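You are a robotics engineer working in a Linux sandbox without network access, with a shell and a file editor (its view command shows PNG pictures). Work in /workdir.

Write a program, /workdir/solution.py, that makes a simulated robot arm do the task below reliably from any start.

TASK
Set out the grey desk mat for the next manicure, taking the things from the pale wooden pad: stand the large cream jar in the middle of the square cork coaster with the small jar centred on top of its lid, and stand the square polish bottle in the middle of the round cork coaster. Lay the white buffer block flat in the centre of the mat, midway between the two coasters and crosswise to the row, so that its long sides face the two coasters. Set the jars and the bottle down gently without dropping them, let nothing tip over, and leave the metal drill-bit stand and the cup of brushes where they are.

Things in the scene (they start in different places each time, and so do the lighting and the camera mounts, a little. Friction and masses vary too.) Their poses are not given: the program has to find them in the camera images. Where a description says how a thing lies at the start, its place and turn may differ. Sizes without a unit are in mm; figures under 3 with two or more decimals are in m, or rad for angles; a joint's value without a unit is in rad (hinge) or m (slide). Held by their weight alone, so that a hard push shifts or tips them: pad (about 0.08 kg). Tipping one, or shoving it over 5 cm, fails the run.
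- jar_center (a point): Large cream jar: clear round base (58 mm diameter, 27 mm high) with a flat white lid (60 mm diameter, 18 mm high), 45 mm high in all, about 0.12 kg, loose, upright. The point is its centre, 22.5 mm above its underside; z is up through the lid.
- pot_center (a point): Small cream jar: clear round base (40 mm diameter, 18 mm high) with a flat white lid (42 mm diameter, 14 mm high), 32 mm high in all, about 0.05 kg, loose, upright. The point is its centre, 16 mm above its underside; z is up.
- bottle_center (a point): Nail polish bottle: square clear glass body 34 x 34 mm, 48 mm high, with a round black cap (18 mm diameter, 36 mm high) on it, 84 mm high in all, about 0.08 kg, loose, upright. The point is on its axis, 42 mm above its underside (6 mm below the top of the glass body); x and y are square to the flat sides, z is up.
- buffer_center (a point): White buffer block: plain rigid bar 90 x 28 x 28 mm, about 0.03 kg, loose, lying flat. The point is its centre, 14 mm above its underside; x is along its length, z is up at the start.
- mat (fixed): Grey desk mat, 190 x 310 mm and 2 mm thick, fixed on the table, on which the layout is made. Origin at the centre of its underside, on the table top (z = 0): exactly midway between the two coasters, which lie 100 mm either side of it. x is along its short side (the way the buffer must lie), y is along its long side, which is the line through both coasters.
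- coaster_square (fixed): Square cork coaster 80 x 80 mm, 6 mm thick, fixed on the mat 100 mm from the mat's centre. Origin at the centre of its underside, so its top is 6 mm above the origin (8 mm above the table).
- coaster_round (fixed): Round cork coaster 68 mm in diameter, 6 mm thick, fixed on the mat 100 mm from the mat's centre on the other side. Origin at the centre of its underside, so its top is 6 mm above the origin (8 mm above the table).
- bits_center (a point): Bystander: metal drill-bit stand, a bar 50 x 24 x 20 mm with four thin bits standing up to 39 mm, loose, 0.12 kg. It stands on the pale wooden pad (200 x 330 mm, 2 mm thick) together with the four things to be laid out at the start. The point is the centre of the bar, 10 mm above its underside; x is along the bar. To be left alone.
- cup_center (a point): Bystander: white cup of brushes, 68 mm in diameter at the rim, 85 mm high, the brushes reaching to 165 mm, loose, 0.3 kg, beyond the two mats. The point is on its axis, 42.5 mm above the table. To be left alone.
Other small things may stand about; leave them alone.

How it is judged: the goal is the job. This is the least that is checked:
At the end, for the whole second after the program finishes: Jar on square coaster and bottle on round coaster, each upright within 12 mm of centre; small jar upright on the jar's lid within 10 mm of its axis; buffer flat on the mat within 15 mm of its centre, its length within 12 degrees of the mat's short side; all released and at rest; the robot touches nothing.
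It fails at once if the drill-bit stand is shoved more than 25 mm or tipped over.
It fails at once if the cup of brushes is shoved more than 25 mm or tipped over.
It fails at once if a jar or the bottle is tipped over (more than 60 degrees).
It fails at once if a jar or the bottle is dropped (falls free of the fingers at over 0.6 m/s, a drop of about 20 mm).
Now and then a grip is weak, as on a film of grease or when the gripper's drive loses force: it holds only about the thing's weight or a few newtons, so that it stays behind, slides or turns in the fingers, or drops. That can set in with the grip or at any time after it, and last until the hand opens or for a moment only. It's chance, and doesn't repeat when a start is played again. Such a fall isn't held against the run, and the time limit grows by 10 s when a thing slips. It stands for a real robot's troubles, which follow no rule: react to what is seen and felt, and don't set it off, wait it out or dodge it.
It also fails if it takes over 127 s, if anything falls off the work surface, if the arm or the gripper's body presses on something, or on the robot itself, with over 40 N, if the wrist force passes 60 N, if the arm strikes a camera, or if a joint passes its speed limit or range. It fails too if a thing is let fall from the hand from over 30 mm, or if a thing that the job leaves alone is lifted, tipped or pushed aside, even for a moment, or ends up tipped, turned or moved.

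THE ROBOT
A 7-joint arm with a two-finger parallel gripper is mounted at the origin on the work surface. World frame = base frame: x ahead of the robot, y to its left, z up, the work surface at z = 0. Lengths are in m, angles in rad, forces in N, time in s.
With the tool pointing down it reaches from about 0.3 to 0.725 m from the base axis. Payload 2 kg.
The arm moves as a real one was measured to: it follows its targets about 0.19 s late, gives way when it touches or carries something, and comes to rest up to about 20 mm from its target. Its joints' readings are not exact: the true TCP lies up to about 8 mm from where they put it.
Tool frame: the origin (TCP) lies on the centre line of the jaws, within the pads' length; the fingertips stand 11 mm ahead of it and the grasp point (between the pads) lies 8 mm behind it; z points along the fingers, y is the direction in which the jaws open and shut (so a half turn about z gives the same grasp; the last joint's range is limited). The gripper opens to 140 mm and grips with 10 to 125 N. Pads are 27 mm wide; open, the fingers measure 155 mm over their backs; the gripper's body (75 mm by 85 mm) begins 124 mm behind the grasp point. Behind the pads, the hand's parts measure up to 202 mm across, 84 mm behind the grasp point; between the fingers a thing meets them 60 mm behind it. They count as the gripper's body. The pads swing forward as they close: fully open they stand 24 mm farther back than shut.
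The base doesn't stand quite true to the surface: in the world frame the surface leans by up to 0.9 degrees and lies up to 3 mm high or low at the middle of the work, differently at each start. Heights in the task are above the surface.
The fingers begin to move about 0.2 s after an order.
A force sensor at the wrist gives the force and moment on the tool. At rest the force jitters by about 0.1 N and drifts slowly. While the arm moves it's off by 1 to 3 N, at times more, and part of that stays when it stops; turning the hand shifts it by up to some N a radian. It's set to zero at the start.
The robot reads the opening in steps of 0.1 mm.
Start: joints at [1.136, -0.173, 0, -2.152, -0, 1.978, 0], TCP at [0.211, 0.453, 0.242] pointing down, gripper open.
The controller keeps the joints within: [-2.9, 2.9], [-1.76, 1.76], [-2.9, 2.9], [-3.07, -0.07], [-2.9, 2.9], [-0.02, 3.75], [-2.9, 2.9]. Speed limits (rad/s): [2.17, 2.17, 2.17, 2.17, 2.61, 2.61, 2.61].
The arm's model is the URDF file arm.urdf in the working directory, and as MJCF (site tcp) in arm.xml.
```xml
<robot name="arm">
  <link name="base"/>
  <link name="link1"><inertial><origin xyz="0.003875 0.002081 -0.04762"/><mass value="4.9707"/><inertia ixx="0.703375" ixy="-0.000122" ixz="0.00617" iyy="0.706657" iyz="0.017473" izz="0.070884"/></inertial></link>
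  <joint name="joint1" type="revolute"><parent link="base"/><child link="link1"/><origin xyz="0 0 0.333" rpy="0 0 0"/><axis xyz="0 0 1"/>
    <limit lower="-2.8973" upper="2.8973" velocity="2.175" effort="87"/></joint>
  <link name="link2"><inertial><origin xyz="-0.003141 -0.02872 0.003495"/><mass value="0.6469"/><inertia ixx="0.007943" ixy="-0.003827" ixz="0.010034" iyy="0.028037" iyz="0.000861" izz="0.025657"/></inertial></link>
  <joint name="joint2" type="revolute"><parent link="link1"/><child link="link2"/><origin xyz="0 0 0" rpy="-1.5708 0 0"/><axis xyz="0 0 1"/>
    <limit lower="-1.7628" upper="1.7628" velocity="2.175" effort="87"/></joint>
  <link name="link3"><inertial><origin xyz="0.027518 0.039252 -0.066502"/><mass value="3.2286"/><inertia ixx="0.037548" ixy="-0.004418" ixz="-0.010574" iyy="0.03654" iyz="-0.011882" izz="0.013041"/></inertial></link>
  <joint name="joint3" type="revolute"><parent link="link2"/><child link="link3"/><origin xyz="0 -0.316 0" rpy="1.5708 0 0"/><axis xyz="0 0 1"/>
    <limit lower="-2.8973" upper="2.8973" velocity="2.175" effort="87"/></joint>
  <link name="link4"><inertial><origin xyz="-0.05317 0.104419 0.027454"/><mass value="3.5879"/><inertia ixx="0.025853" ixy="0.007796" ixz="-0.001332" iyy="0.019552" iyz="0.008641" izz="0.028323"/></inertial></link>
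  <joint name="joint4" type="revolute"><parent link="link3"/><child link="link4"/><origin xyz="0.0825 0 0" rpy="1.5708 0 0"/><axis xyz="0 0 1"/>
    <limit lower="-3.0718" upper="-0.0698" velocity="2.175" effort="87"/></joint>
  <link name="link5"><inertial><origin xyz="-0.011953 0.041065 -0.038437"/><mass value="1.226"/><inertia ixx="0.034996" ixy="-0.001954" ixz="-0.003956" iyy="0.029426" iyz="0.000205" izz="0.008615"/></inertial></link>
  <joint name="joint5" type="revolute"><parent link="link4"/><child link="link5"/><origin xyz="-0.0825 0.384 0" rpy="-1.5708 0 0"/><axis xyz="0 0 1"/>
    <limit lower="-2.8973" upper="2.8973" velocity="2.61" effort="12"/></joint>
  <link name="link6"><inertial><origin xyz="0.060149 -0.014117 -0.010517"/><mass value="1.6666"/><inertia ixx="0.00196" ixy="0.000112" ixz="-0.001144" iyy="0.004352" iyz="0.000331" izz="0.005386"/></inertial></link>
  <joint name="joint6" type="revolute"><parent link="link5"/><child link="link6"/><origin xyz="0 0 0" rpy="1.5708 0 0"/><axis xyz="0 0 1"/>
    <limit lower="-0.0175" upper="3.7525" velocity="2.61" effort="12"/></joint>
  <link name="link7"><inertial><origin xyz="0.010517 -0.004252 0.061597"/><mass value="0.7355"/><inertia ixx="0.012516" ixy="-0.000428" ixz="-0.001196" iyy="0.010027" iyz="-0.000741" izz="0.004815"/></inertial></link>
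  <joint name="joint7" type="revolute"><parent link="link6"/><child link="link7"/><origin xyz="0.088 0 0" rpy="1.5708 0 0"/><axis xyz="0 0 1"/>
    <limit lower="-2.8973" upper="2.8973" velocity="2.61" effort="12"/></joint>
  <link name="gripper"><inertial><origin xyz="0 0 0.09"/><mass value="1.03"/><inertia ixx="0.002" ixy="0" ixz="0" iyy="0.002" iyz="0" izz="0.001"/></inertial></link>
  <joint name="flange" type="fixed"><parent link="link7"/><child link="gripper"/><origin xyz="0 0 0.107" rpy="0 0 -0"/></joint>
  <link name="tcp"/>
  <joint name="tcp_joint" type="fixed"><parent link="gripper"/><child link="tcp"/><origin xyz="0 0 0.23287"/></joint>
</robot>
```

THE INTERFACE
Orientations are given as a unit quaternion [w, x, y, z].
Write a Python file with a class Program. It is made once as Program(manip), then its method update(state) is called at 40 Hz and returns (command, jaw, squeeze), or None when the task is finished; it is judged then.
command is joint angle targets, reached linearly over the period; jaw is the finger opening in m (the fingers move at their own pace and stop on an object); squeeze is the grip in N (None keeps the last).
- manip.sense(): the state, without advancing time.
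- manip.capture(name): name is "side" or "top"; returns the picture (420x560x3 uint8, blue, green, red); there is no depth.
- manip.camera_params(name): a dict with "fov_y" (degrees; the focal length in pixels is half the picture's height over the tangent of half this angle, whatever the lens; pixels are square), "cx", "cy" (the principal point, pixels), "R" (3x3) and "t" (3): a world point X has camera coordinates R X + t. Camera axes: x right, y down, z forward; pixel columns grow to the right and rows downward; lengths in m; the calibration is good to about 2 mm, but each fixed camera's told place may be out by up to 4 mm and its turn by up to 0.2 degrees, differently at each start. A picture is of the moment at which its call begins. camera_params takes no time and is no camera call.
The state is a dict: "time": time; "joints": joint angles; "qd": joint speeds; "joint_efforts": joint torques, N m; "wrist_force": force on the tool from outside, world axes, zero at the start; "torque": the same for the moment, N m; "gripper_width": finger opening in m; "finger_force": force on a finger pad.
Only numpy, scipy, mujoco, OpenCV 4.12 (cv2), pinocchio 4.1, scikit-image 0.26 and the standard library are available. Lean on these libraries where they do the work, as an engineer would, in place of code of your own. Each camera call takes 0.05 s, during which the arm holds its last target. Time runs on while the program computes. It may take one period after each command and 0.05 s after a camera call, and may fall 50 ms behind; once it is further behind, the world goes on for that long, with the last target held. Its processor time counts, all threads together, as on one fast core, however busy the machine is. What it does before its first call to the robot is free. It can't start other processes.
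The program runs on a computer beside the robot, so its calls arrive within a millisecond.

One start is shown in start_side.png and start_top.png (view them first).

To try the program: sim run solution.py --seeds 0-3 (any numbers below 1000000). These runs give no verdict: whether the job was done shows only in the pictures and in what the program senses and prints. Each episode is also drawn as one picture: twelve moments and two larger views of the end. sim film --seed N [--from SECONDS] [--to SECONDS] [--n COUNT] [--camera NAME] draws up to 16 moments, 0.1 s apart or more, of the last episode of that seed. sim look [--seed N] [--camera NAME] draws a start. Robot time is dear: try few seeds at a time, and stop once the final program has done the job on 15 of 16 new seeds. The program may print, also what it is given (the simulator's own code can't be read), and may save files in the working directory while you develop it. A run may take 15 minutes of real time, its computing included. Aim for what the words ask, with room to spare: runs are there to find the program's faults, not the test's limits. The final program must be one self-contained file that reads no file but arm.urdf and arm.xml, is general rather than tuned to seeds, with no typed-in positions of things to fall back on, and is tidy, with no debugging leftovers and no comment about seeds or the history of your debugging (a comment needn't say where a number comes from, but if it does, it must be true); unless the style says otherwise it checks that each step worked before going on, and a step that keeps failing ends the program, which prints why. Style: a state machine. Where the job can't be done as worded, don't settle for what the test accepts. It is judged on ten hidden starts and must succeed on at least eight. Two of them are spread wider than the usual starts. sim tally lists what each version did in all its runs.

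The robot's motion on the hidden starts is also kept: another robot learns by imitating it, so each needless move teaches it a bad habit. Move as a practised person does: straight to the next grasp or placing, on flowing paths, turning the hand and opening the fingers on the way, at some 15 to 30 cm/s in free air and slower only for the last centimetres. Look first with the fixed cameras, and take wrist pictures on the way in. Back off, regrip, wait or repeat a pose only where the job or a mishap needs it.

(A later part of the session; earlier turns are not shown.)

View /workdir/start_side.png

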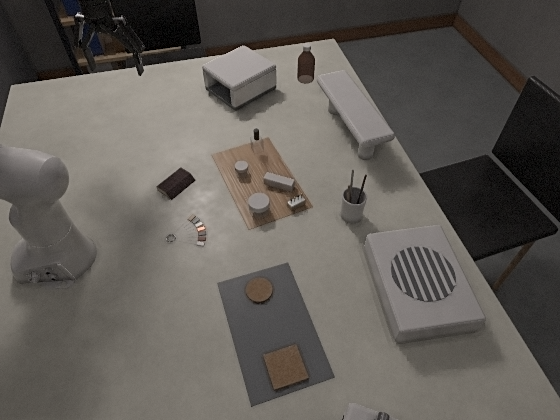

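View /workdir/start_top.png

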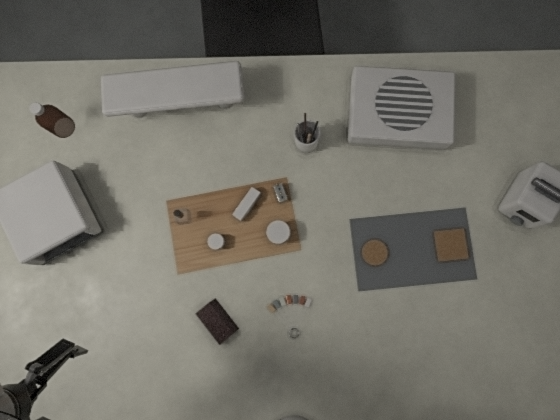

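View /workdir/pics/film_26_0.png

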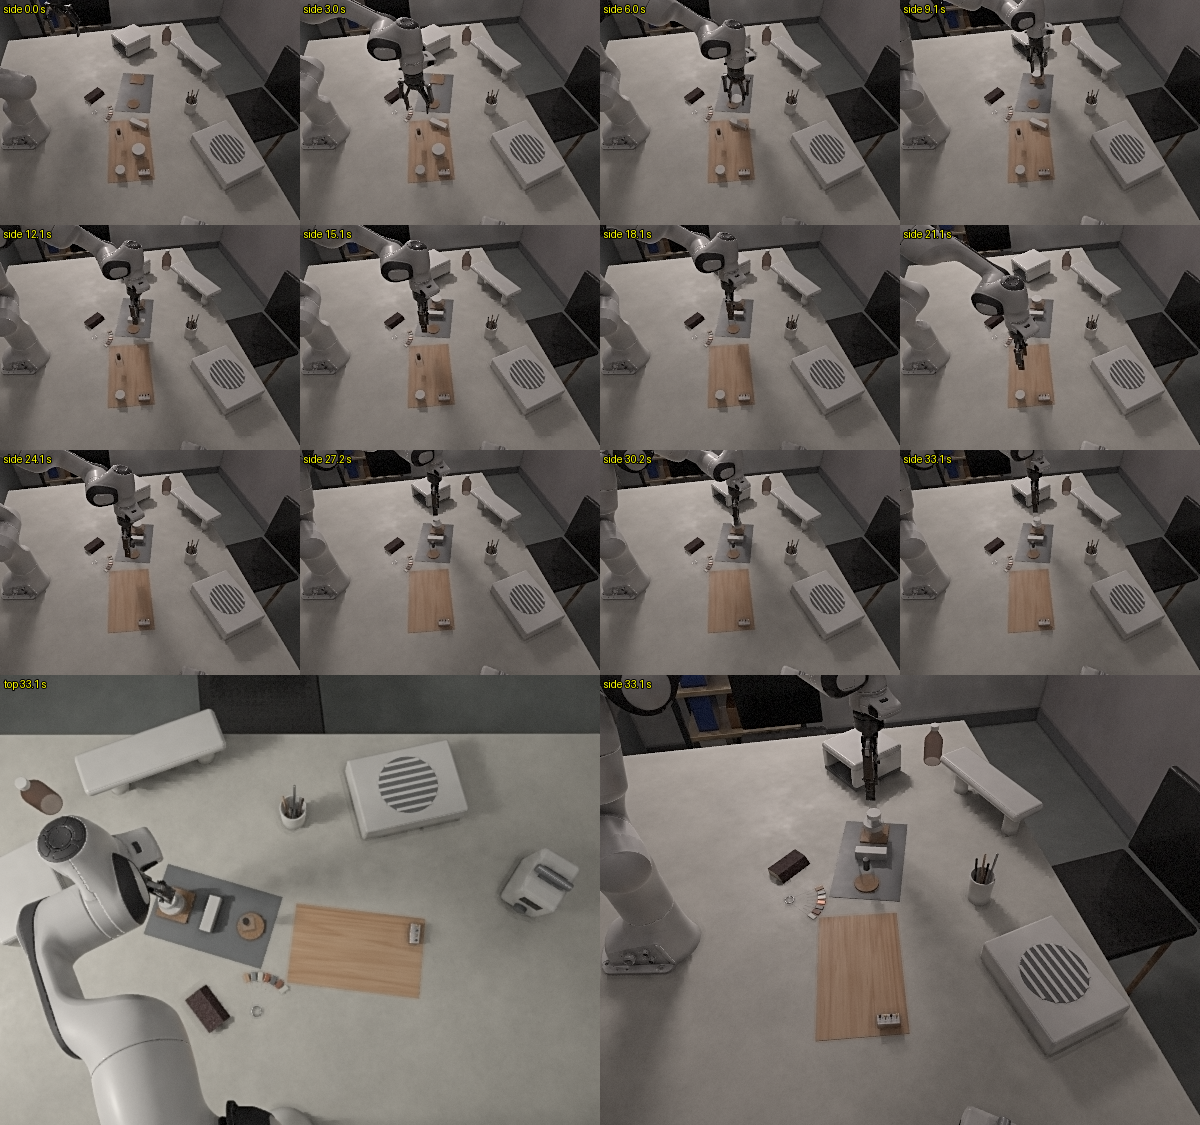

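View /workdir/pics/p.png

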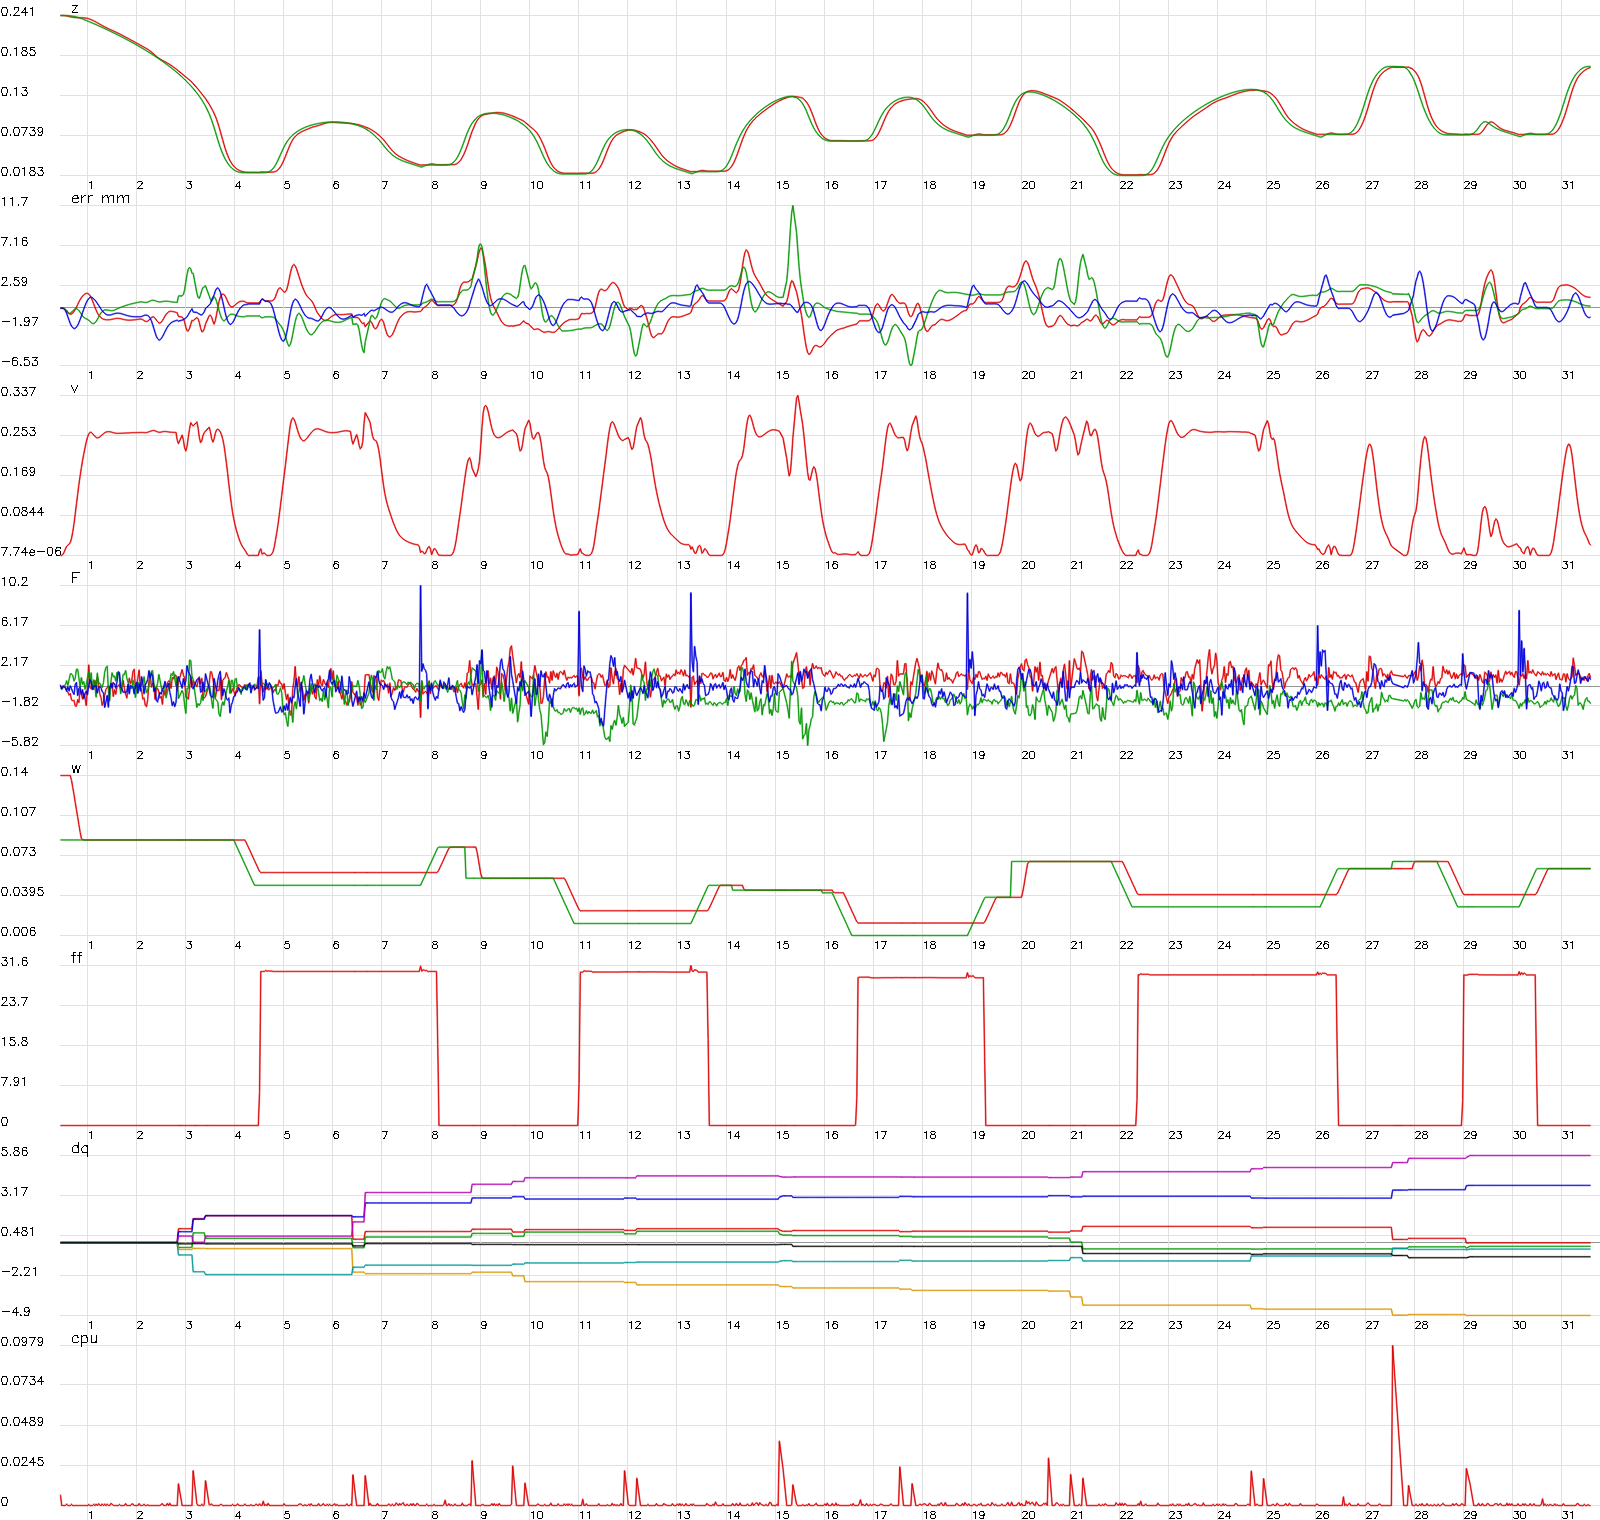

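```bash
cd /workdir; cat > dev/an.py <<'E'
import os,sys,pickle
os.environ['OPENBLAS_NUM_THREADS']='1'
exec(open('dev/full.py').read())
sys.path.insert(0,'dev'); from plot import plot
np.set_printoptions(precision=2,suppress=True,linewidth=170)
kin=Kinematics()
log,pics=pickle.load(open(f'data/r{sys.argv[1]}.pkl','rb')); log=log[1:-1]
PP=[Picture(n,im,P,st) for n,st,im,P in pics]
S=Survey(kin);S.find_scene(PP[:2]); ok=[S.sight_robot(p) for p in PP[2:]]
for p,o,(n,st,_,_) in zip(PP[2:],ok,pics[2:]):
    f=p.camera=='side'; fr=(kin.hand if f else kin.wrist_cap)(p.joints+S.joint_error())
    e,sh=S.edges(p,finger_marks(p.opening) if f else [WRIST_CAP],fr,np.zeros((0,4)))
    if not o: print('%.1f'%st['time'],p.camera,'no'); continue
    px,nm=S.draw(e,fr,S.x); fo,tr=S.measure(e,px,nm,2.0); w=tr/(1+fo**2)
    r=np.linalg.lstsq(np.c_[nm,np.ones(len(nm))]*w[:,None],fo*w,rcond=None)[0]
    print('%.1f'%st['time'],p.camera,r,'v',kin.jacobian(p.joints)[:3]@st['qd'],'p',fr[1])
t=np.array([l['st']['time'] for l in log]); q=np.array([l['st']['joints'] for l in log]); R=[];qq=q[0]
for l in log:
    qq=kin.solve(turn(l['pose'][3]),l['pose'][:3],qq); R.append(qq-l['dq'])
R=np.array(R); Rd=np.array([np.interp(t-.095,t,c) for c in R.T]).T; qd=np.array([l['st']['qd'] for l in log]); tau=np.array([l['st']['joint_efforts'] for l in log])
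qdd=np.gradient(qd,t,axis=0); ID=[]
for a,b,c in zip(q,qd,qdd):
    kin.data.qvel[:]=b; r=kin.inertia_torque(a,c); ID.append(r+kin.data.qfrc_bias)
fr=tau-ID; m=t<20
plot('pics/p.png',t[m],[('j%d: err/5mrad, friction, qd'%(j+1),np.c_[(q-Rd)[:,j]*200,fr[:,j],np.clip(qd[:,j]*20,-1,1)][m]) for j in range(7)])
E
python dev/an.py 0
```

View /workdir/pics/p.png

```text
2.9 side [ 0.06 -0.11 -0.07] v [ 0.09 -0.24 -0.05] p [ 0.4  -0.03  0.16]
3.1 top [-0.11 -0.08  0.2 ] v [ 0.11 -0.26 -0.07] p [ 0.43 -0.1   0.56]
3.4 side [ 0.06 -0.24 -0.03] v [ 0.1  -0.23 -0.09] p [ 0.45 -0.16  0.12]
6.4 top [ 0.08 -0.04  0.1 ] v [ 0.04  0.26 -0.01] p [0.54 0.12 0.5 ]
6.7 side [-0.06 -0.11  0.04] v [ 0.05  0.27 -0.02] p [0.54 0.19 0.08]
8.8 side [-0.08 -0.18  0.01] v [ 0.   -0.03  0.19] p [0.56 0.28 0.08]
9.7 top [0.04 0.01 0.07] v [-0.04 -0.26 -0.03] p [0.53 0.09 0.51]
9.9 side [-0.22 -0.   -0.07] v [-0.04 -0.26 -0.05] p [0.52 0.03 0.09]
11.9 top [-0.02 -0.02  0.09] v [0.02 0.24 0.03] p [0.52 0.03 0.49]
12.2 side [-0.05  0.17  0.02] v [ 0.04  0.27 -0.02] p [0.52 0.09 0.08]
15.1 top [-0.02  0.02  0.12] v [-0.1  -0.24  0.04] p [0.46 0.01 0.53]
15.2 top [-0.02 -0.04  0.13] v [-0.11 -0.24  0.03] p [ 0.45 -0.01  0.54]
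15.3 side [-0.1  -0.13 -0.05] v [-0.11 -0.23  0.  ] p [ 0.43 -0.04  0.13]
17.5 top [-0.03 -0.04  0.1 ] v [0.11 0.22 0.03] p [ 0.44 -0.05  0.53]
17.8 side [-0.1  -0.13  0.1 ] v [0.12 0.25 0.01] p [0.47 0.   0.12]
20.6 top [-0.05 -0.05  0.14] v [-0.08 -0.25 -0.03] p [ 0.46 -0.04  0.54]
21.0 top [-0.06 -0.07  0.17] v [-0.08 -0.26 -0.06] p [ 0.43 -0.16  0.52]
21.2 side [ 0.12 -0.06 -0.17] v [-0.07 -0.25 -0.06] p [ 0.41 -0.21  0.1 ]
24.7 top [ 0.05 -0.1   0.09] v [0.08 0.25 0.01] p [0.52 0.14 0.55]
24.9 side [-0.03 -0.05  0.1 ] v [ 0.09  0.25 -0.01] p [0.53 0.2  0.14]
27.6 top [ 0.05 -0.12  0.09] v [-0.   -0.    0.01] p [0.56 0.28 0.58]
27.6 side [-0.08  0.37 -0.17] v [-0.  0.  0.] p [0.56 0.28 0.17]
27.7 top [ 0.1  -0.12  0.08] v [ 0. -0. -0.] p [0.56 0.28 0.58]
27.9 side [-0.06  0.33 -0.15] v [ 0.  0. -0.] p [0.56 0.28 0.17]
29.1 top [ 0.12 -0.08  0.03] v [-0.  0. -0.] p [0.56 0.29 0.49]
29.1 side [-0.04  0.23  0.02] v [ 0.  0. -0.] p [0.56 0.29 0.08]
31.6 top [ 0.06 -0.1   0.09] v [ 0.   -0.    0.01] p [0.56 0.28 0.58]
31.6 side [ 0.04  0.25 -0.13] v [-0.  0.  0.] p [0.56 0.28 0.17]
```

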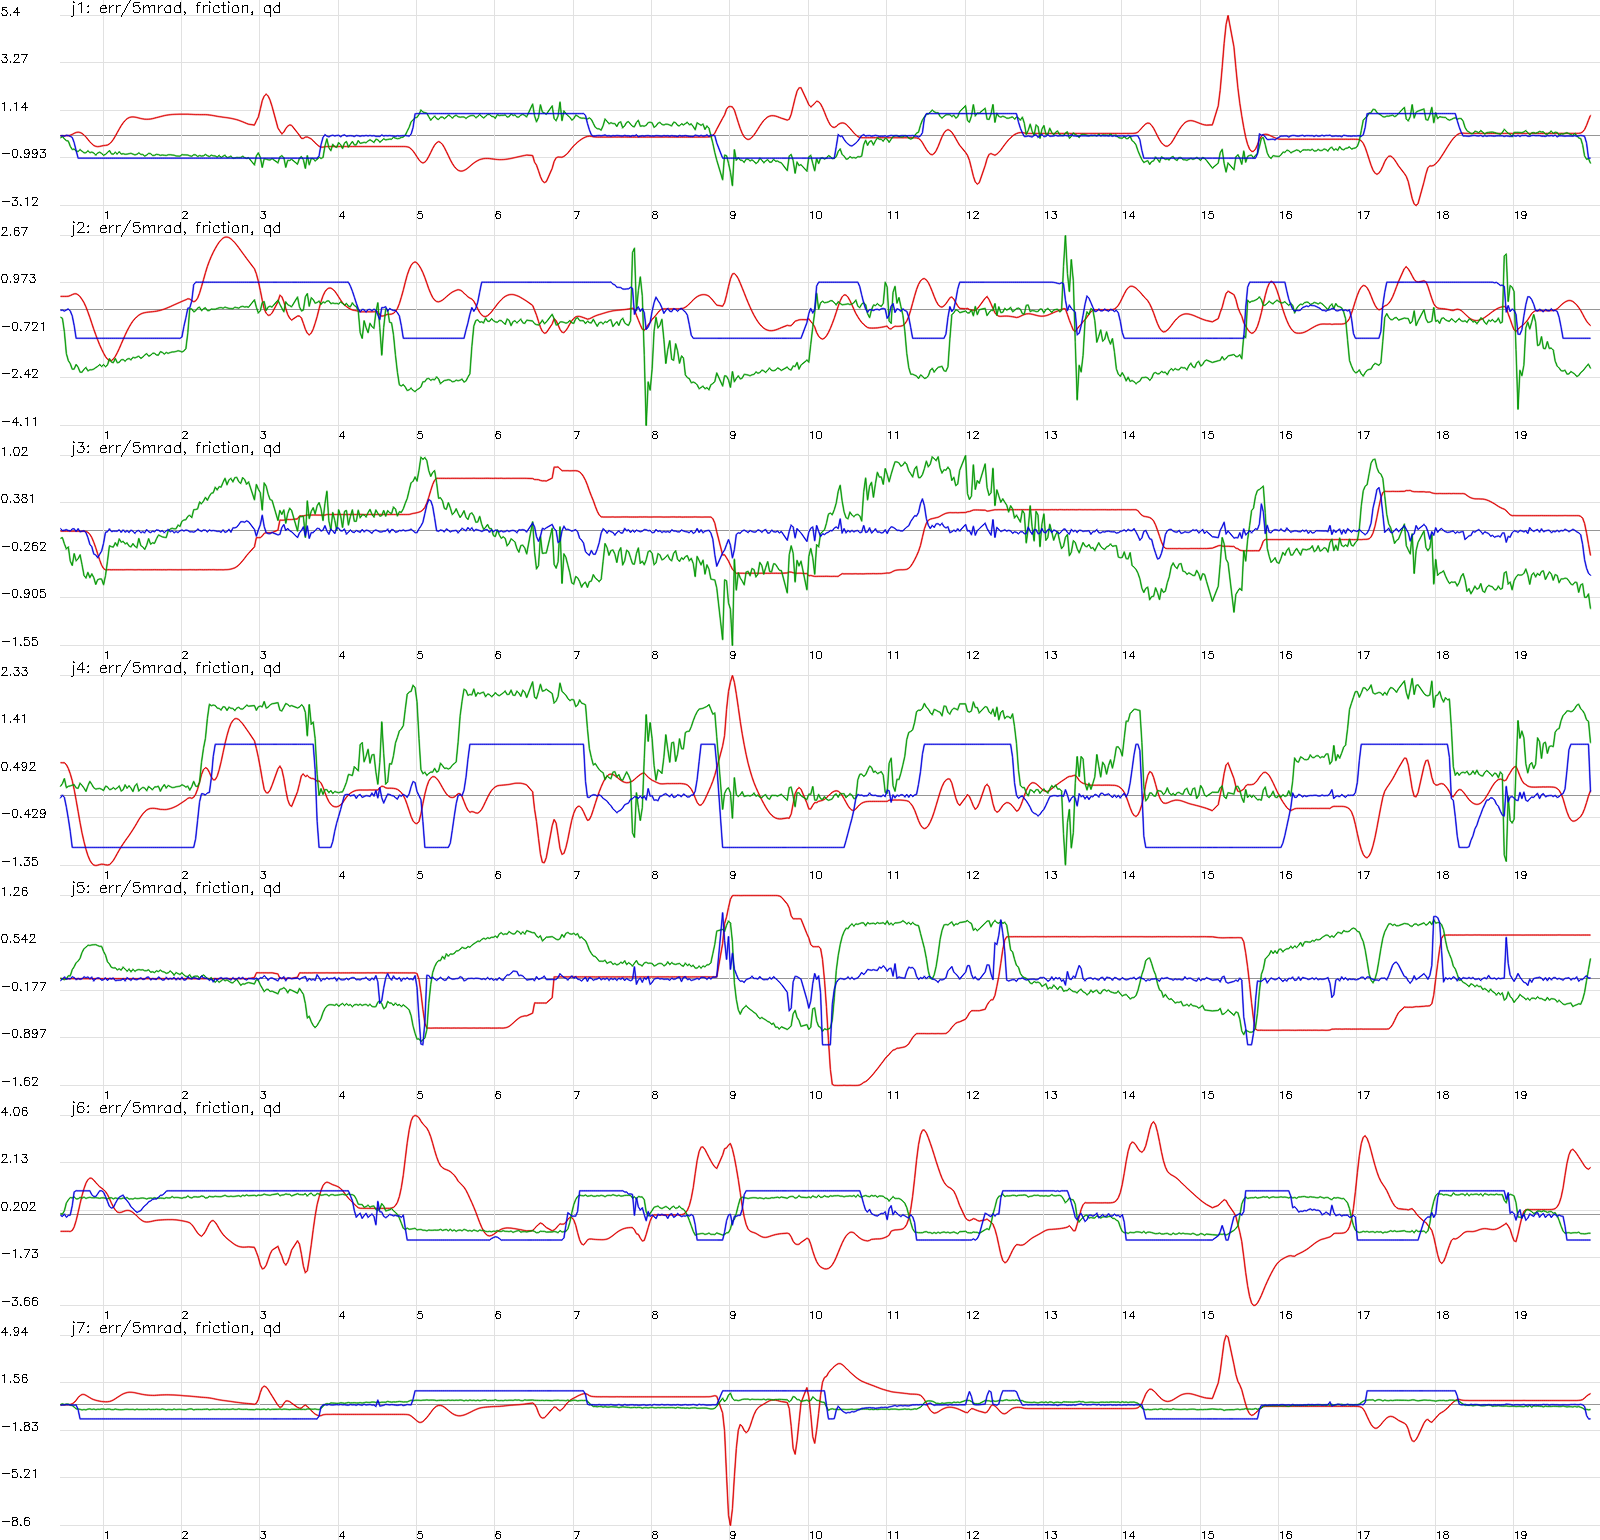

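```bash
cd /workdir; cat > dev/a3.py <<'E'
import pickle,numpy as np,sys
sys.path.insert(0,'dev')
from kin import *
np.set_printoptions(precision=2,suppress=True,linewidth=190)
log,pics=pickle.load(open(f'data/r{sys.argv[1]}.pkl','rb')); log=log[1:-1]
g=lambda k:np.array([l['st'][k] for l in log])
t=g('time');q=g('joints');qd=g('qd');c=np.array([l['r'][0] for l in log]);tau=g('joint_efforts')
tc=np.r_[t[1:],t[-1]+.025]
T=np.c_[tc-.025,tc].ravel(); CC=np.stack([np.vstack([c[:1],c[:-1]]),c],1).reshape(-1,7)
Js=np.array([fk(x)[2] for x in q]);G=[];MA=[];qdd=np.gradient(qd,t,axis=0)
for x,v,a in zip(q,qd,qdd):
    D.qpos[:]=x;D.qvel[:]=v;mujoco.mj_forward(M,D);G.append(D.qfrc_bias.copy()); r=np.zeros(7);mujoco.mj_mulM(M,D,r,a);MA.append(r)
G=np.array(G);MA=np.array(MA)
for d in np.arange(.04,.11,.01):
 for w in (0,.02):
    e=np.mean([np.array([np.interp(t-d+k*w,T,CC[:,j]) for j in range(7)]).T for k in (-1,0,1)],0)-q
    cols=[]
    for v in (e,-qd):
        for sl in (slice(0,3),slice(3,6)):
            cols.append(np.einsum('nij,nik,nk->nj',Js[:,sl],Js[:,sl],v).ravel())
        for j in range(7): cols.append((v*np.eye(7)[j]).ravel())
    cols.append(Js[:,2].ravel())
    for j in range(7): cols.append((np.ones_like(e)*np.eye(7)[j]).ravel())
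    A=np.array(cols).T;b=(tau-G).ravel()
    x=np.linalg.lstsq(A,b,rcond=None)[0]
    print(round(d,3),w,np.std(A@x-b).round(3),x[:9].round(0),x[9:18].round(1),x[18:].round(2))
fr=tau-G-MA
for j in range(7):
    m=abs(qd[:,j])>.02
    A=np.c_[np.sign(qd[:,j]),qd[:,j],np.ones(len(t)),Js[:,2,j]*(j in(1,3))][m]; x=np.linalg.lstsq(A,fr[m,j],rcond=None)[0]
    print(j,x,np.std(A@x-fr[m,j]))
E
python dev/a3.py 0
```

```text
0.04 0 0.481 [226.   2.  52.  42.  59.   5.  33.  25.   8.] [ 22.8   0.1   9.2   6.6 -36.5   1.3  -8.2   3.7   0.9] [ 1.41 -0.25  0.6  -0.2  -0.35 -0.   -0.13  0.01]
0.04 0.02 0.476 [229.   2.  53.  43.  59.   4.  33.  25.   8.] [ 23.2   0.1   9.4   6.8 -34.8   1.2  -8.5   3.7   0.9] [ 1.36 -0.25  0.58 -0.2  -0.33 -0.   -0.13  0.01]
0.05 0 0.445 [243.   2.  58.  46.  58.   7.  34.  26.   9.] [ 23.2   0.1   9.6   7.1 -35.    1.8  -7.2   3.8   1. ] [ 1.44 -0.26  0.67 -0.2  -0.4  -0.01 -0.15  0.01]
0.05 0.02 0.43 [252.   2.  61.  48.  58.   6.  34.  26.   9.] [ 24.4   0.1  10.1   7.5 -31.7   1.7  -7.8   4.    1. ] [ 1.34 -0.27  0.65 -0.21 -0.38 -0.01 -0.15  0.01]
0.06 0 0.397 [273.   2.  69.  52.  56.   8.  34.  28.  10.] [ 25.    0.   10.6   8.1 -29.5   2.2  -7.    4.1   1. ] [ 1.35 -0.28  0.74 -0.21 -0.44 -0.01 -0.16  0.01]
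0.06 0.02 0.402 [277.   1.  71.  53.  56.   7.  34.  28.  10.] [ 25.4   0.   10.9   8.3 -28.4   2.1  -7.4   4.2   1. ] [ 1.31 -0.29  0.73 -0.21 -0.43 -0.01 -0.16  0.01]
0.07 0 0.399 [294.   1.  76.  57.  55.   9.  35.  29.  10.] [ 25.3  -0.1  10.9   8.7 -26.4   2.5  -6.3   4.2   1. ] [ 1.37 -0.3   0.83 -0.21 -0.49 -0.02 -0.17  0.01]
0.07 0.02 0.407 [298.   1.  78.  58.  55.   8.  35.  29.  10.] [ 25.6  -0.1  11.2   8.9 -27.1   2.4  -6.7   4.3   1. ] [ 1.34 -0.3   0.82 -0.21 -0.49 -0.02 -0.17  0.01]
0.08 0 0.454 [308.  -0.  81.  62.  54.   9.  37.  30.  10.] [ 24.5  -0.2  10.7   9.2 -26.4   2.5  -5.6   4.2   0.8] [ 1.46 -0.31  0.92 -0.22 -0.55 -0.03 -0.18  0.01]
0.08 0.02 0.458 [314.  -0.  84.  63.  54.   8.  37.  31.  10.] [ 25.1  -0.3  11.1   9.4 -26.8   2.5  -6.    4.3   0.8] [ 1.42 -0.31  0.92 -0.22 -0.55 -0.03 -0.18  0.  ]
0.09 0 0.55 [312.  -1.  81.  66.  53.   7.  38.  31.   9.] [ 22.5  -0.4   9.8   9.3 -29.8   2.1  -4.7   4.    0.6] [ 1.63 -0.31  1.03 -0.21 -0.62 -0.04 -0.19 -0.  ]
0.09 0.02 0.528 [323.  -2.  85.  68.  53.   7.  38.  32.   9.] [ 23.5  -0.4  10.4   9.7 -28.4   2.2  -5.3   4.2   0.6] [ 1.56 -0.31  1.04 -0.22 -0.62 -0.04 -0.19 -0.  ]
0.1 0 0.681 [279.  -2.  66.  64.  54.   4.  39.  31.   8.] [ 17.1  -0.4   7.2   8.4 -38.1   1.2  -3.1   3.5   0.3] [ 2.02 -0.28  1.14 -0.21 -0.69 -0.04 -0.19 -0.01]
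0.1 0.02 0.626 [313.  -3.  78.  71.  53.   4.  39.  32.   9.] [ 20.   -0.5   8.7   9.6 -33.4   1.5  -4.3   3.8   0.4] [ 1.83 -0.3   1.16 -0.21 -0.69 -0.05 -0.2  -0.01]
0.11 0 0.74 [273.  -3.  59.  68.  54.  -1.  40.  31.   8.] [ 14.2  -0.5   5.8   8.5 -42.1   0.3  -2.9   3.1   0.3] [ 2.27 -0.26  1.27 -0.21 -0.76 -0.05 -0.2  -0.01]
0.11 0.02 0.713 [294.  -3.  66.  72.  53.  -0.  40.  31.   8.] [ 15.8  -0.5   6.6   9.2 -39.5   0.5  -3.6   3.3   0.3] [ 2.17 -0.28  1.29 -0.21 -0.76 -0.05 -0.2  -0.01]
0 [ 0.97  0.   -0.06  0.  ] 0.1852972646924113
1 [ 1.15 -0.19  0.38  2.9 ] 0.32584413562847353
2 [ 0.9  -1.01 -0.06  0.  ] 0.08692786902712392
3 [0.73 0.49 0.36 1.39] 0.16203273130941287
4 [ 0.73  0.99 -0.02  0.  ] 0.2263006468494709
5 [0.72 0.05 0.04 0.  ] 0.05965846826830761
6 [0.3  0.05 0.   0.  ] 0.040198382873143444
```

```bash
cd /workdir; cat > dev/a4.py <<'E'
exec(open('dev/a3.py').read().split("for d in np")[0])
from scipy.signal import lfilter
tt=np.arange(t[0]-.3,t[-1]+.1,.001); cf=np.array([np.interp(tt,T,CC[:,j]) for j in range(7)]).T
def lp(x,tau):
    if tau==0: return x
    a=1-np.exp(-.001/tau); return lfilter([a],[1,a-1],x-x[0],axis=0)+x[0]
from scipy.interpolate import CubicHermiteSpline
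sp=CubicHermiteSpline(t,q,qd); qf=sp(np.clip(tt,t[0],t[-1])); qdf=sp(np.clip(tt,t[0],t[-1]),1)
at=lambda X,d=0:np.array([np.interp(t-d,tt,X[:,j]) for j in range(7)]).T
res=[]
for tf in (0,.01,.02,.04,.06):
 for to in (0,.01,.02,.04):
  for d in np.arange(0,.09,.01):
    e=at(lp(lp(cf,tf),to),d)-at(lp(qf,to)); cols=[]
    for v in (e,-at(lp(qdf,to))):
        for sl in (slice(0,3),slice(3,6)):
            cols.append(np.einsum('nij,nik,nk->nj',Js[:,sl],Js[:,sl],v).ravel())
        for j in range(7): cols.append((v*np.eye(7)[j]).ravel())
    cols.append(Js[:,2].ravel())
    for j in range(7): cols.append((np.ones_like(e)*np.eye(7)[j]).ravel())
    A=np.array(cols).T;b=(tau-G).ravel(); x=np.linalg.lstsq(A,b,rcond=None)[0]
    res.append((np.std(A@x-b),tf,to,d,x,(A@x-b).reshape(-1,7)))
res.sort(key=lambda r:r[0])
for r in res[:6]: print(np.round(r[:4],3),r[4][:9].round(0),r[4][9:18].round(1),r[4][18:].round(2))
from plot import plot
m=t<14
plot('pics/p.png',t[m],[('res',res[0][5][m]),('tau',(tau-G)[m]),('c-q',(c-q)[m])],H=350)
E
python dev/a4.py 0
```

View /workdir/pics/p.png

```text
[0.38 0.   0.02 0.05] [270.   1.  71.  53.  51.   9.  35.  27.  10.] [ 28.4  -0.   11.4   8.8 -30.6   2.5  -9.4   4.2   1.1] [ 1.35 -0.28  0.73 -0.21 -0.43 -0.02 -0.15  0.01]
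[0.38 0.01 0.02 0.04] [270.   1.  71.  53.  52.   9.  35.  27.  10.] [ 28.5  -0.   11.4   8.8 -30.3   2.4  -9.6   4.2   1.1] [ 1.34 -0.28  0.72 -0.21 -0.42 -0.02 -0.15  0.01]
[0.38 0.   0.02 0.04] [251.   1.  63.  48.  53.   7.  35.  25.   9.] [ 27.9   0.1  10.9   8.2 -30.4   2.  -10.2   4.    1.1] [ 1.35 -0.27  0.66 -0.2  -0.38 -0.01 -0.14  0.01]
[0.38 0.   0.01 0.06] [282.   1.  74.  55.  53.   9.  35.  28.  10.] [ 27.   -0.   11.2   8.8 -30.1   2.5  -7.9   4.2   1.1] [ 1.36 -0.29  0.78 -0.21 -0.46 -0.02 -0.16  0.01]
[0.38 0.01 0.01 0.05] [282.   1.  74.  55.  53.   9.  35.  28.  10.] [ 27.   -0.   11.2   8.8 -29.8   2.5  -8.1   4.2   1.1] [ 1.35 -0.29  0.77 -0.21 -0.46 -0.02 -0.16  0.01]
[0.38 0.01 0.02 0.03] [251.   1.  63.  48.  53.   7.  34.  25.   9.] [ 28.    0.1  10.9   8.2 -30.1   2.  -10.4   4.    1.1] [ 1.33 -0.27  0.65 -0.2  -0.38 -0.01 -0.14  0.01]
```

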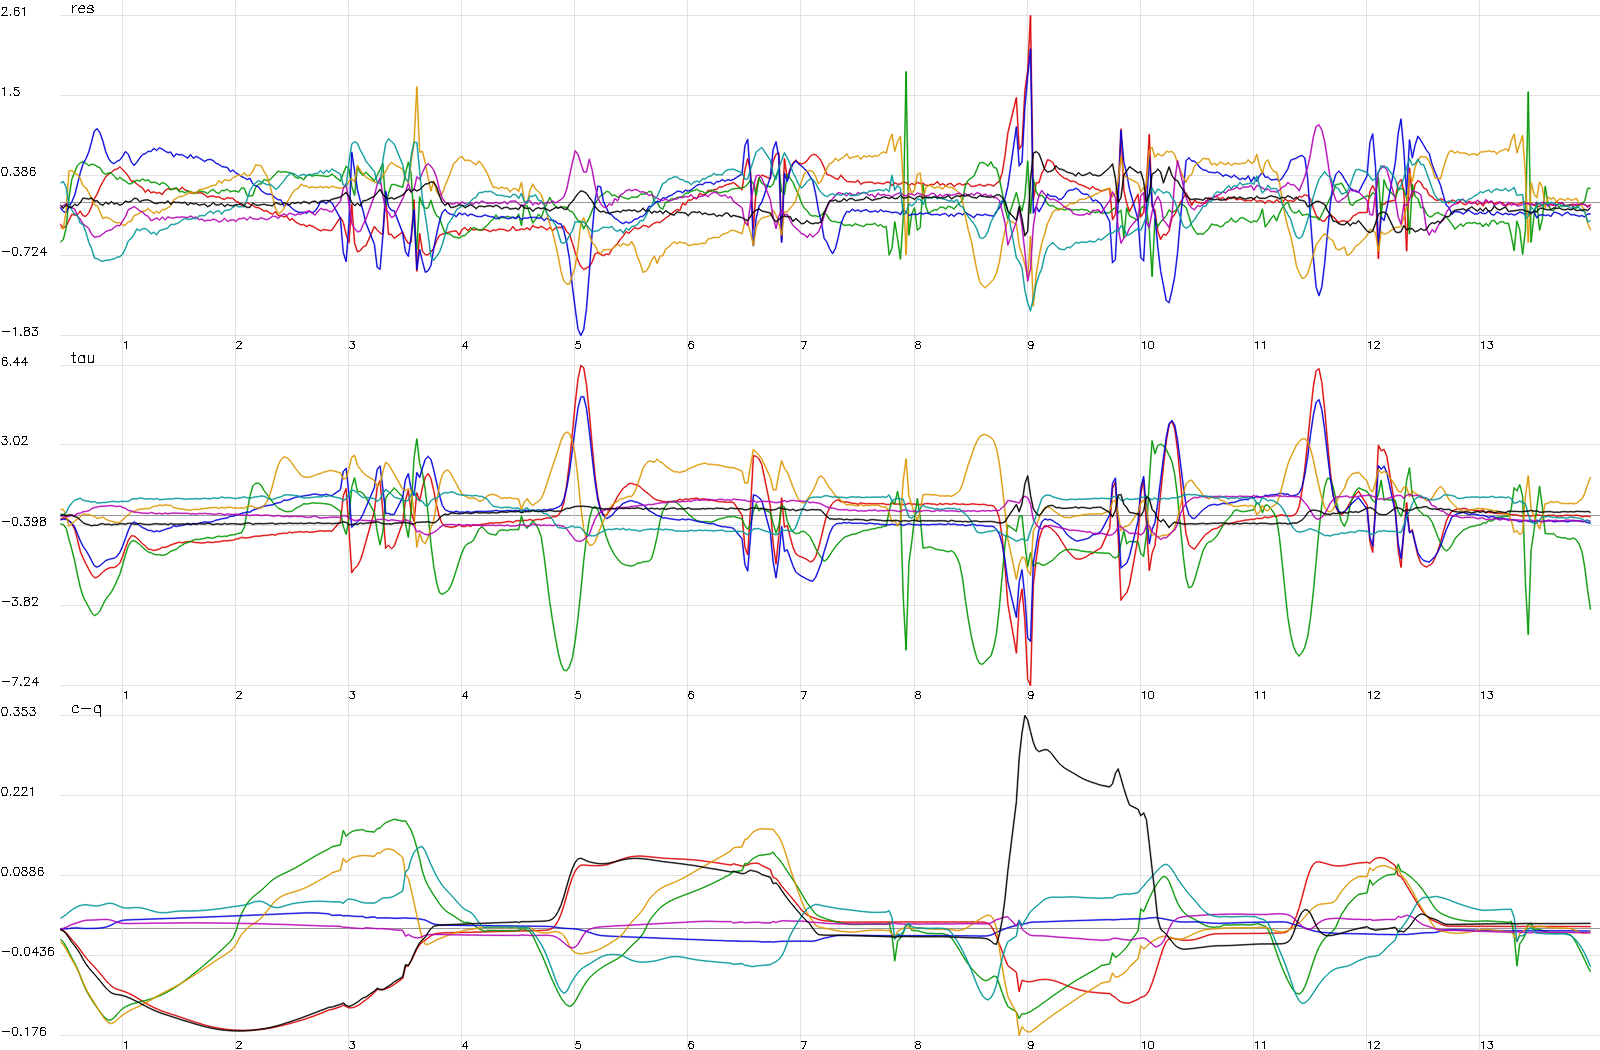

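```bash
cd /workdir; cat > dev/a5.py <<'E'
exec(open('dev/a3.py').read().split("for d in np")[0])
from servo_sim import KQ,KX,DQ,DX; from plot import plot
K=np.einsum('nki,k,nkj->nij',Js,KX,Js)+np.diag(KQ); Dm=np.einsum('nki,k,nkj->nij',Js,DX,Js)+np.diag(DQ)
# target that would explain the measured torque
tg=q+np.linalg.solve(K,(tau-G+np.einsum('nij,nj->ni',Dm,qd))[...,None])[...,0]
for d in np.arange(.02,.11,.01):
    r=tg-np.array([np.interp(t-d,T,CC[:,j]) for j in range(7)]).T; print(round(d,2),r.std(0)*1e3)
r=tg-np.array([np.interp(t-.06,T,CC[:,j]) for j in range(7)]).T; m=t<14
plot('pics/p.png',t[m],[('res',r[m]),('qd',qd[m].clip(-.8,.8)),('tau res',np.einsum('nij,nj->ni',K,r)[m])],H=350)
E
python dev/a5.py 0
```

View /workdir/pics/p.png

```text
0.02 [22.59 12.42  6.   10.26  7.66 16.6  22.76]
0.03 [19.23 10.    5.91  8.17  7.39 14.62 18.82]
0.04 [15.84  7.41  5.82  6.17  7.15 12.64 14.81]
0.05 [12.61  5.96  5.73  4.95  6.95 10.95 11.1 ]
0.06 [9.41 4.77 5.65 4.52 6.81 9.32 7.54]
0.07 [6.66 5.92 5.58 5.58 6.71 8.23 5.32]
0.08 [4.89 8.32 5.52 7.47 6.71 7.77 5.87]
0.09 [ 5.24 11.18  5.47  9.72  6.79  8.03  8.69]
0.1 [ 7.55 14.34  5.43 12.15  6.92  9.07 12.45]
```

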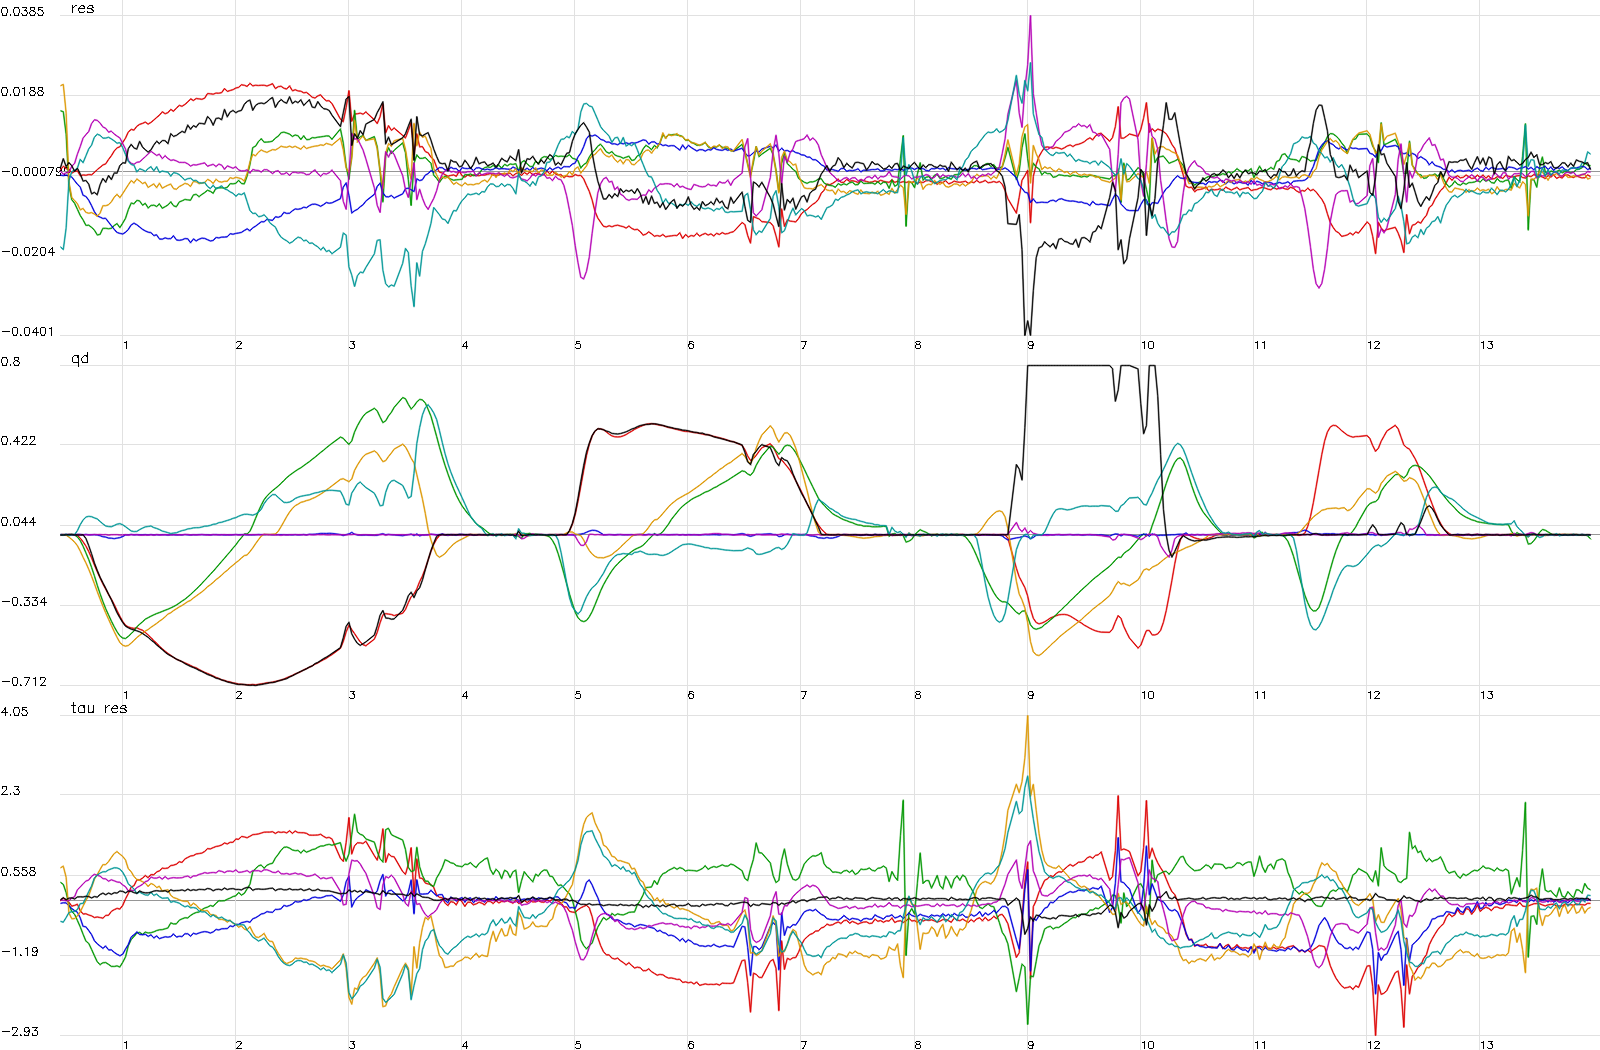

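```bash
cd /workdir; sed -i 's/^Js=np.array(\[fk(x)\[2\] for x in q\]);/def jf(x):\n    p,R,J=fk(x); J[:3]+=np.cross(J[3:].T,-R[:,2]*.23287).T; return J\nJs=np.array([jf(x) for x in q]);/' dev/a3.py; python dev/a4.py 0; python dev/a3.py 0 | sed -n 3,8p
python - <<'E'
s=open('/workdir/dev/servo_sim.py').read()
s=s.replace("            mujoco.mj_jacSite(s.M,D,J[:3],J[3:],0)\n","            mujoco.mj_jacBody(s.M,D,J[:3],J[3:],8)\n")
open('/workdir/dev/servo_sim.py','w').write(s)
E
python dev/servo_sim.py
```

```text
[0.11 0.   0.01 0.06] [401.  15.  38.  30.  51.  26.  36.  25.   9.] [38.4  1.9  5.6  6.6  2.7  6.   4.3  2.5  1.2] [ 0.46 -0.29  0.36 -0.25 -0.19 -0.   -0.05  0.05]
[0.11 0.01 0.   0.06] [429.  16.  39.  30.  52.  29.  35.  25.  10.] [37.2  2.   5.5  6.5  3.3  6.6  3.2  2.3  1.2] [ 0.37 -0.3   0.38 -0.26 -0.22  0.   -0.06  0.05]
[0.12 0.01 0.01 0.05] [401.  14.  38.  29.  51.  26.  36.  25.   9.] [38.5  1.9  5.7  6.6  3.1  6.   4.2  2.5  1.2] [ 0.45 -0.29  0.36 -0.25 -0.18 -0.01 -0.04  0.05]
[0.12 0.   0.   0.07] [426.  17.  39.  30.  52.  29.  35.  24.  10.] [36.7  2.   5.4  6.5  3.8  6.6  3.4  2.3  1.2] [ 0.39 -0.3   0.39 -0.26 -0.22  0.   -0.06  0.05]
[0.14 0.02 0.   0.05] [431.  16.  40.  30.  52.  28.  35.  25.   9.] [37.4  1.9  5.5  6.5  1.9  6.5  2.8  2.3  1.2] [ 0.36 -0.3   0.38 -0.26 -0.21 -0.   -0.06  0.05]
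[0.14 0.   0.02 0.05] [379.  12.  37.  29.  50.  23.  38.  24.   8.] [39.9  1.7  5.8  6.6  2.8  5.5  4.5  2.6  1.1] [ 0.51 -0.28  0.33 -0.24 -0.15 -0.01 -0.03  0.04]
0.05 0 0.298 [337.  12.  29.  25.  59.  20.  37.  23.   7.] [ 32.5   1.6   4.9   5.3 -12.3   4.4   2.8   2.3   0.9] [ 0.74 -0.26  0.34 -0.23 -0.17 -0.01 -0.04  0.03]
0.05 0.02 0.262 [353.  13.  31.  26.  59.  19.  37.  24.   7.] [34.4  1.7  5.1  5.6 -7.   4.4  2.6  2.4  1. ] [ 0.6  -0.26  0.31 -0.23 -0.15 -0.01 -0.04  0.03]
0.06 0 0.163 [389.  15.  35.  28.  55.  24.  36.  24.   9.] [35.7  1.9  5.3  6.  -2.6  5.5  3.3  2.4  1.2] [ 0.51 -0.28  0.35 -0.25 -0.19 -0.   -0.05  0.05]
0.06 0.02 0.168 [395.  15.  36.  28.  55.  24.  35.  24.   9.] [36.5  1.9  5.4  6.1 -0.9  5.5  3.   2.4  1.1] [ 0.45 -0.28  0.34 -0.25 -0.18 -0.   -0.05  0.05]
0.07 0 0.123 [426.  17.  39.  30.  52.  29.  35.  24.  10.] [36.7  2.   5.4  6.5  3.8  6.6  3.4  2.3  1.2] [ 0.39 -0.3   0.39 -0.26 -0.22  0.   -0.06  0.05]
0.07 0.02 0.14 [434.  16.  40.  30.  52.  29.  35.  25.  10.] [37.6  1.9  5.6  6.5  2.5  6.6  2.9  2.3  1.2] [ 0.35 -0.3   0.38 -0.26 -0.22  0.   -0.06  0.05]
0 0.055 [1.65006964 2.16061753 4.19182318]
0 0.065 [1.10261956 1.78780746 4.1767414 ]
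0 0.075 [0.99153725 1.79050754 4.21098025]
0.08 0.055 [1.4810822  2.09053715 2.71366328]
0.08 0.065 [0.87163603 1.66672789 2.67356379]
0.08 0.075 [0.77473264 1.63257218 2.71027585]
0.16 0.055 [1.54220822 2.04408896 1.32766341]
0.16 0.065 [1.00874397 1.56972182 1.2056983 ]
0.16 0.075 [0.9649626  1.49240287 1.24843058]
```

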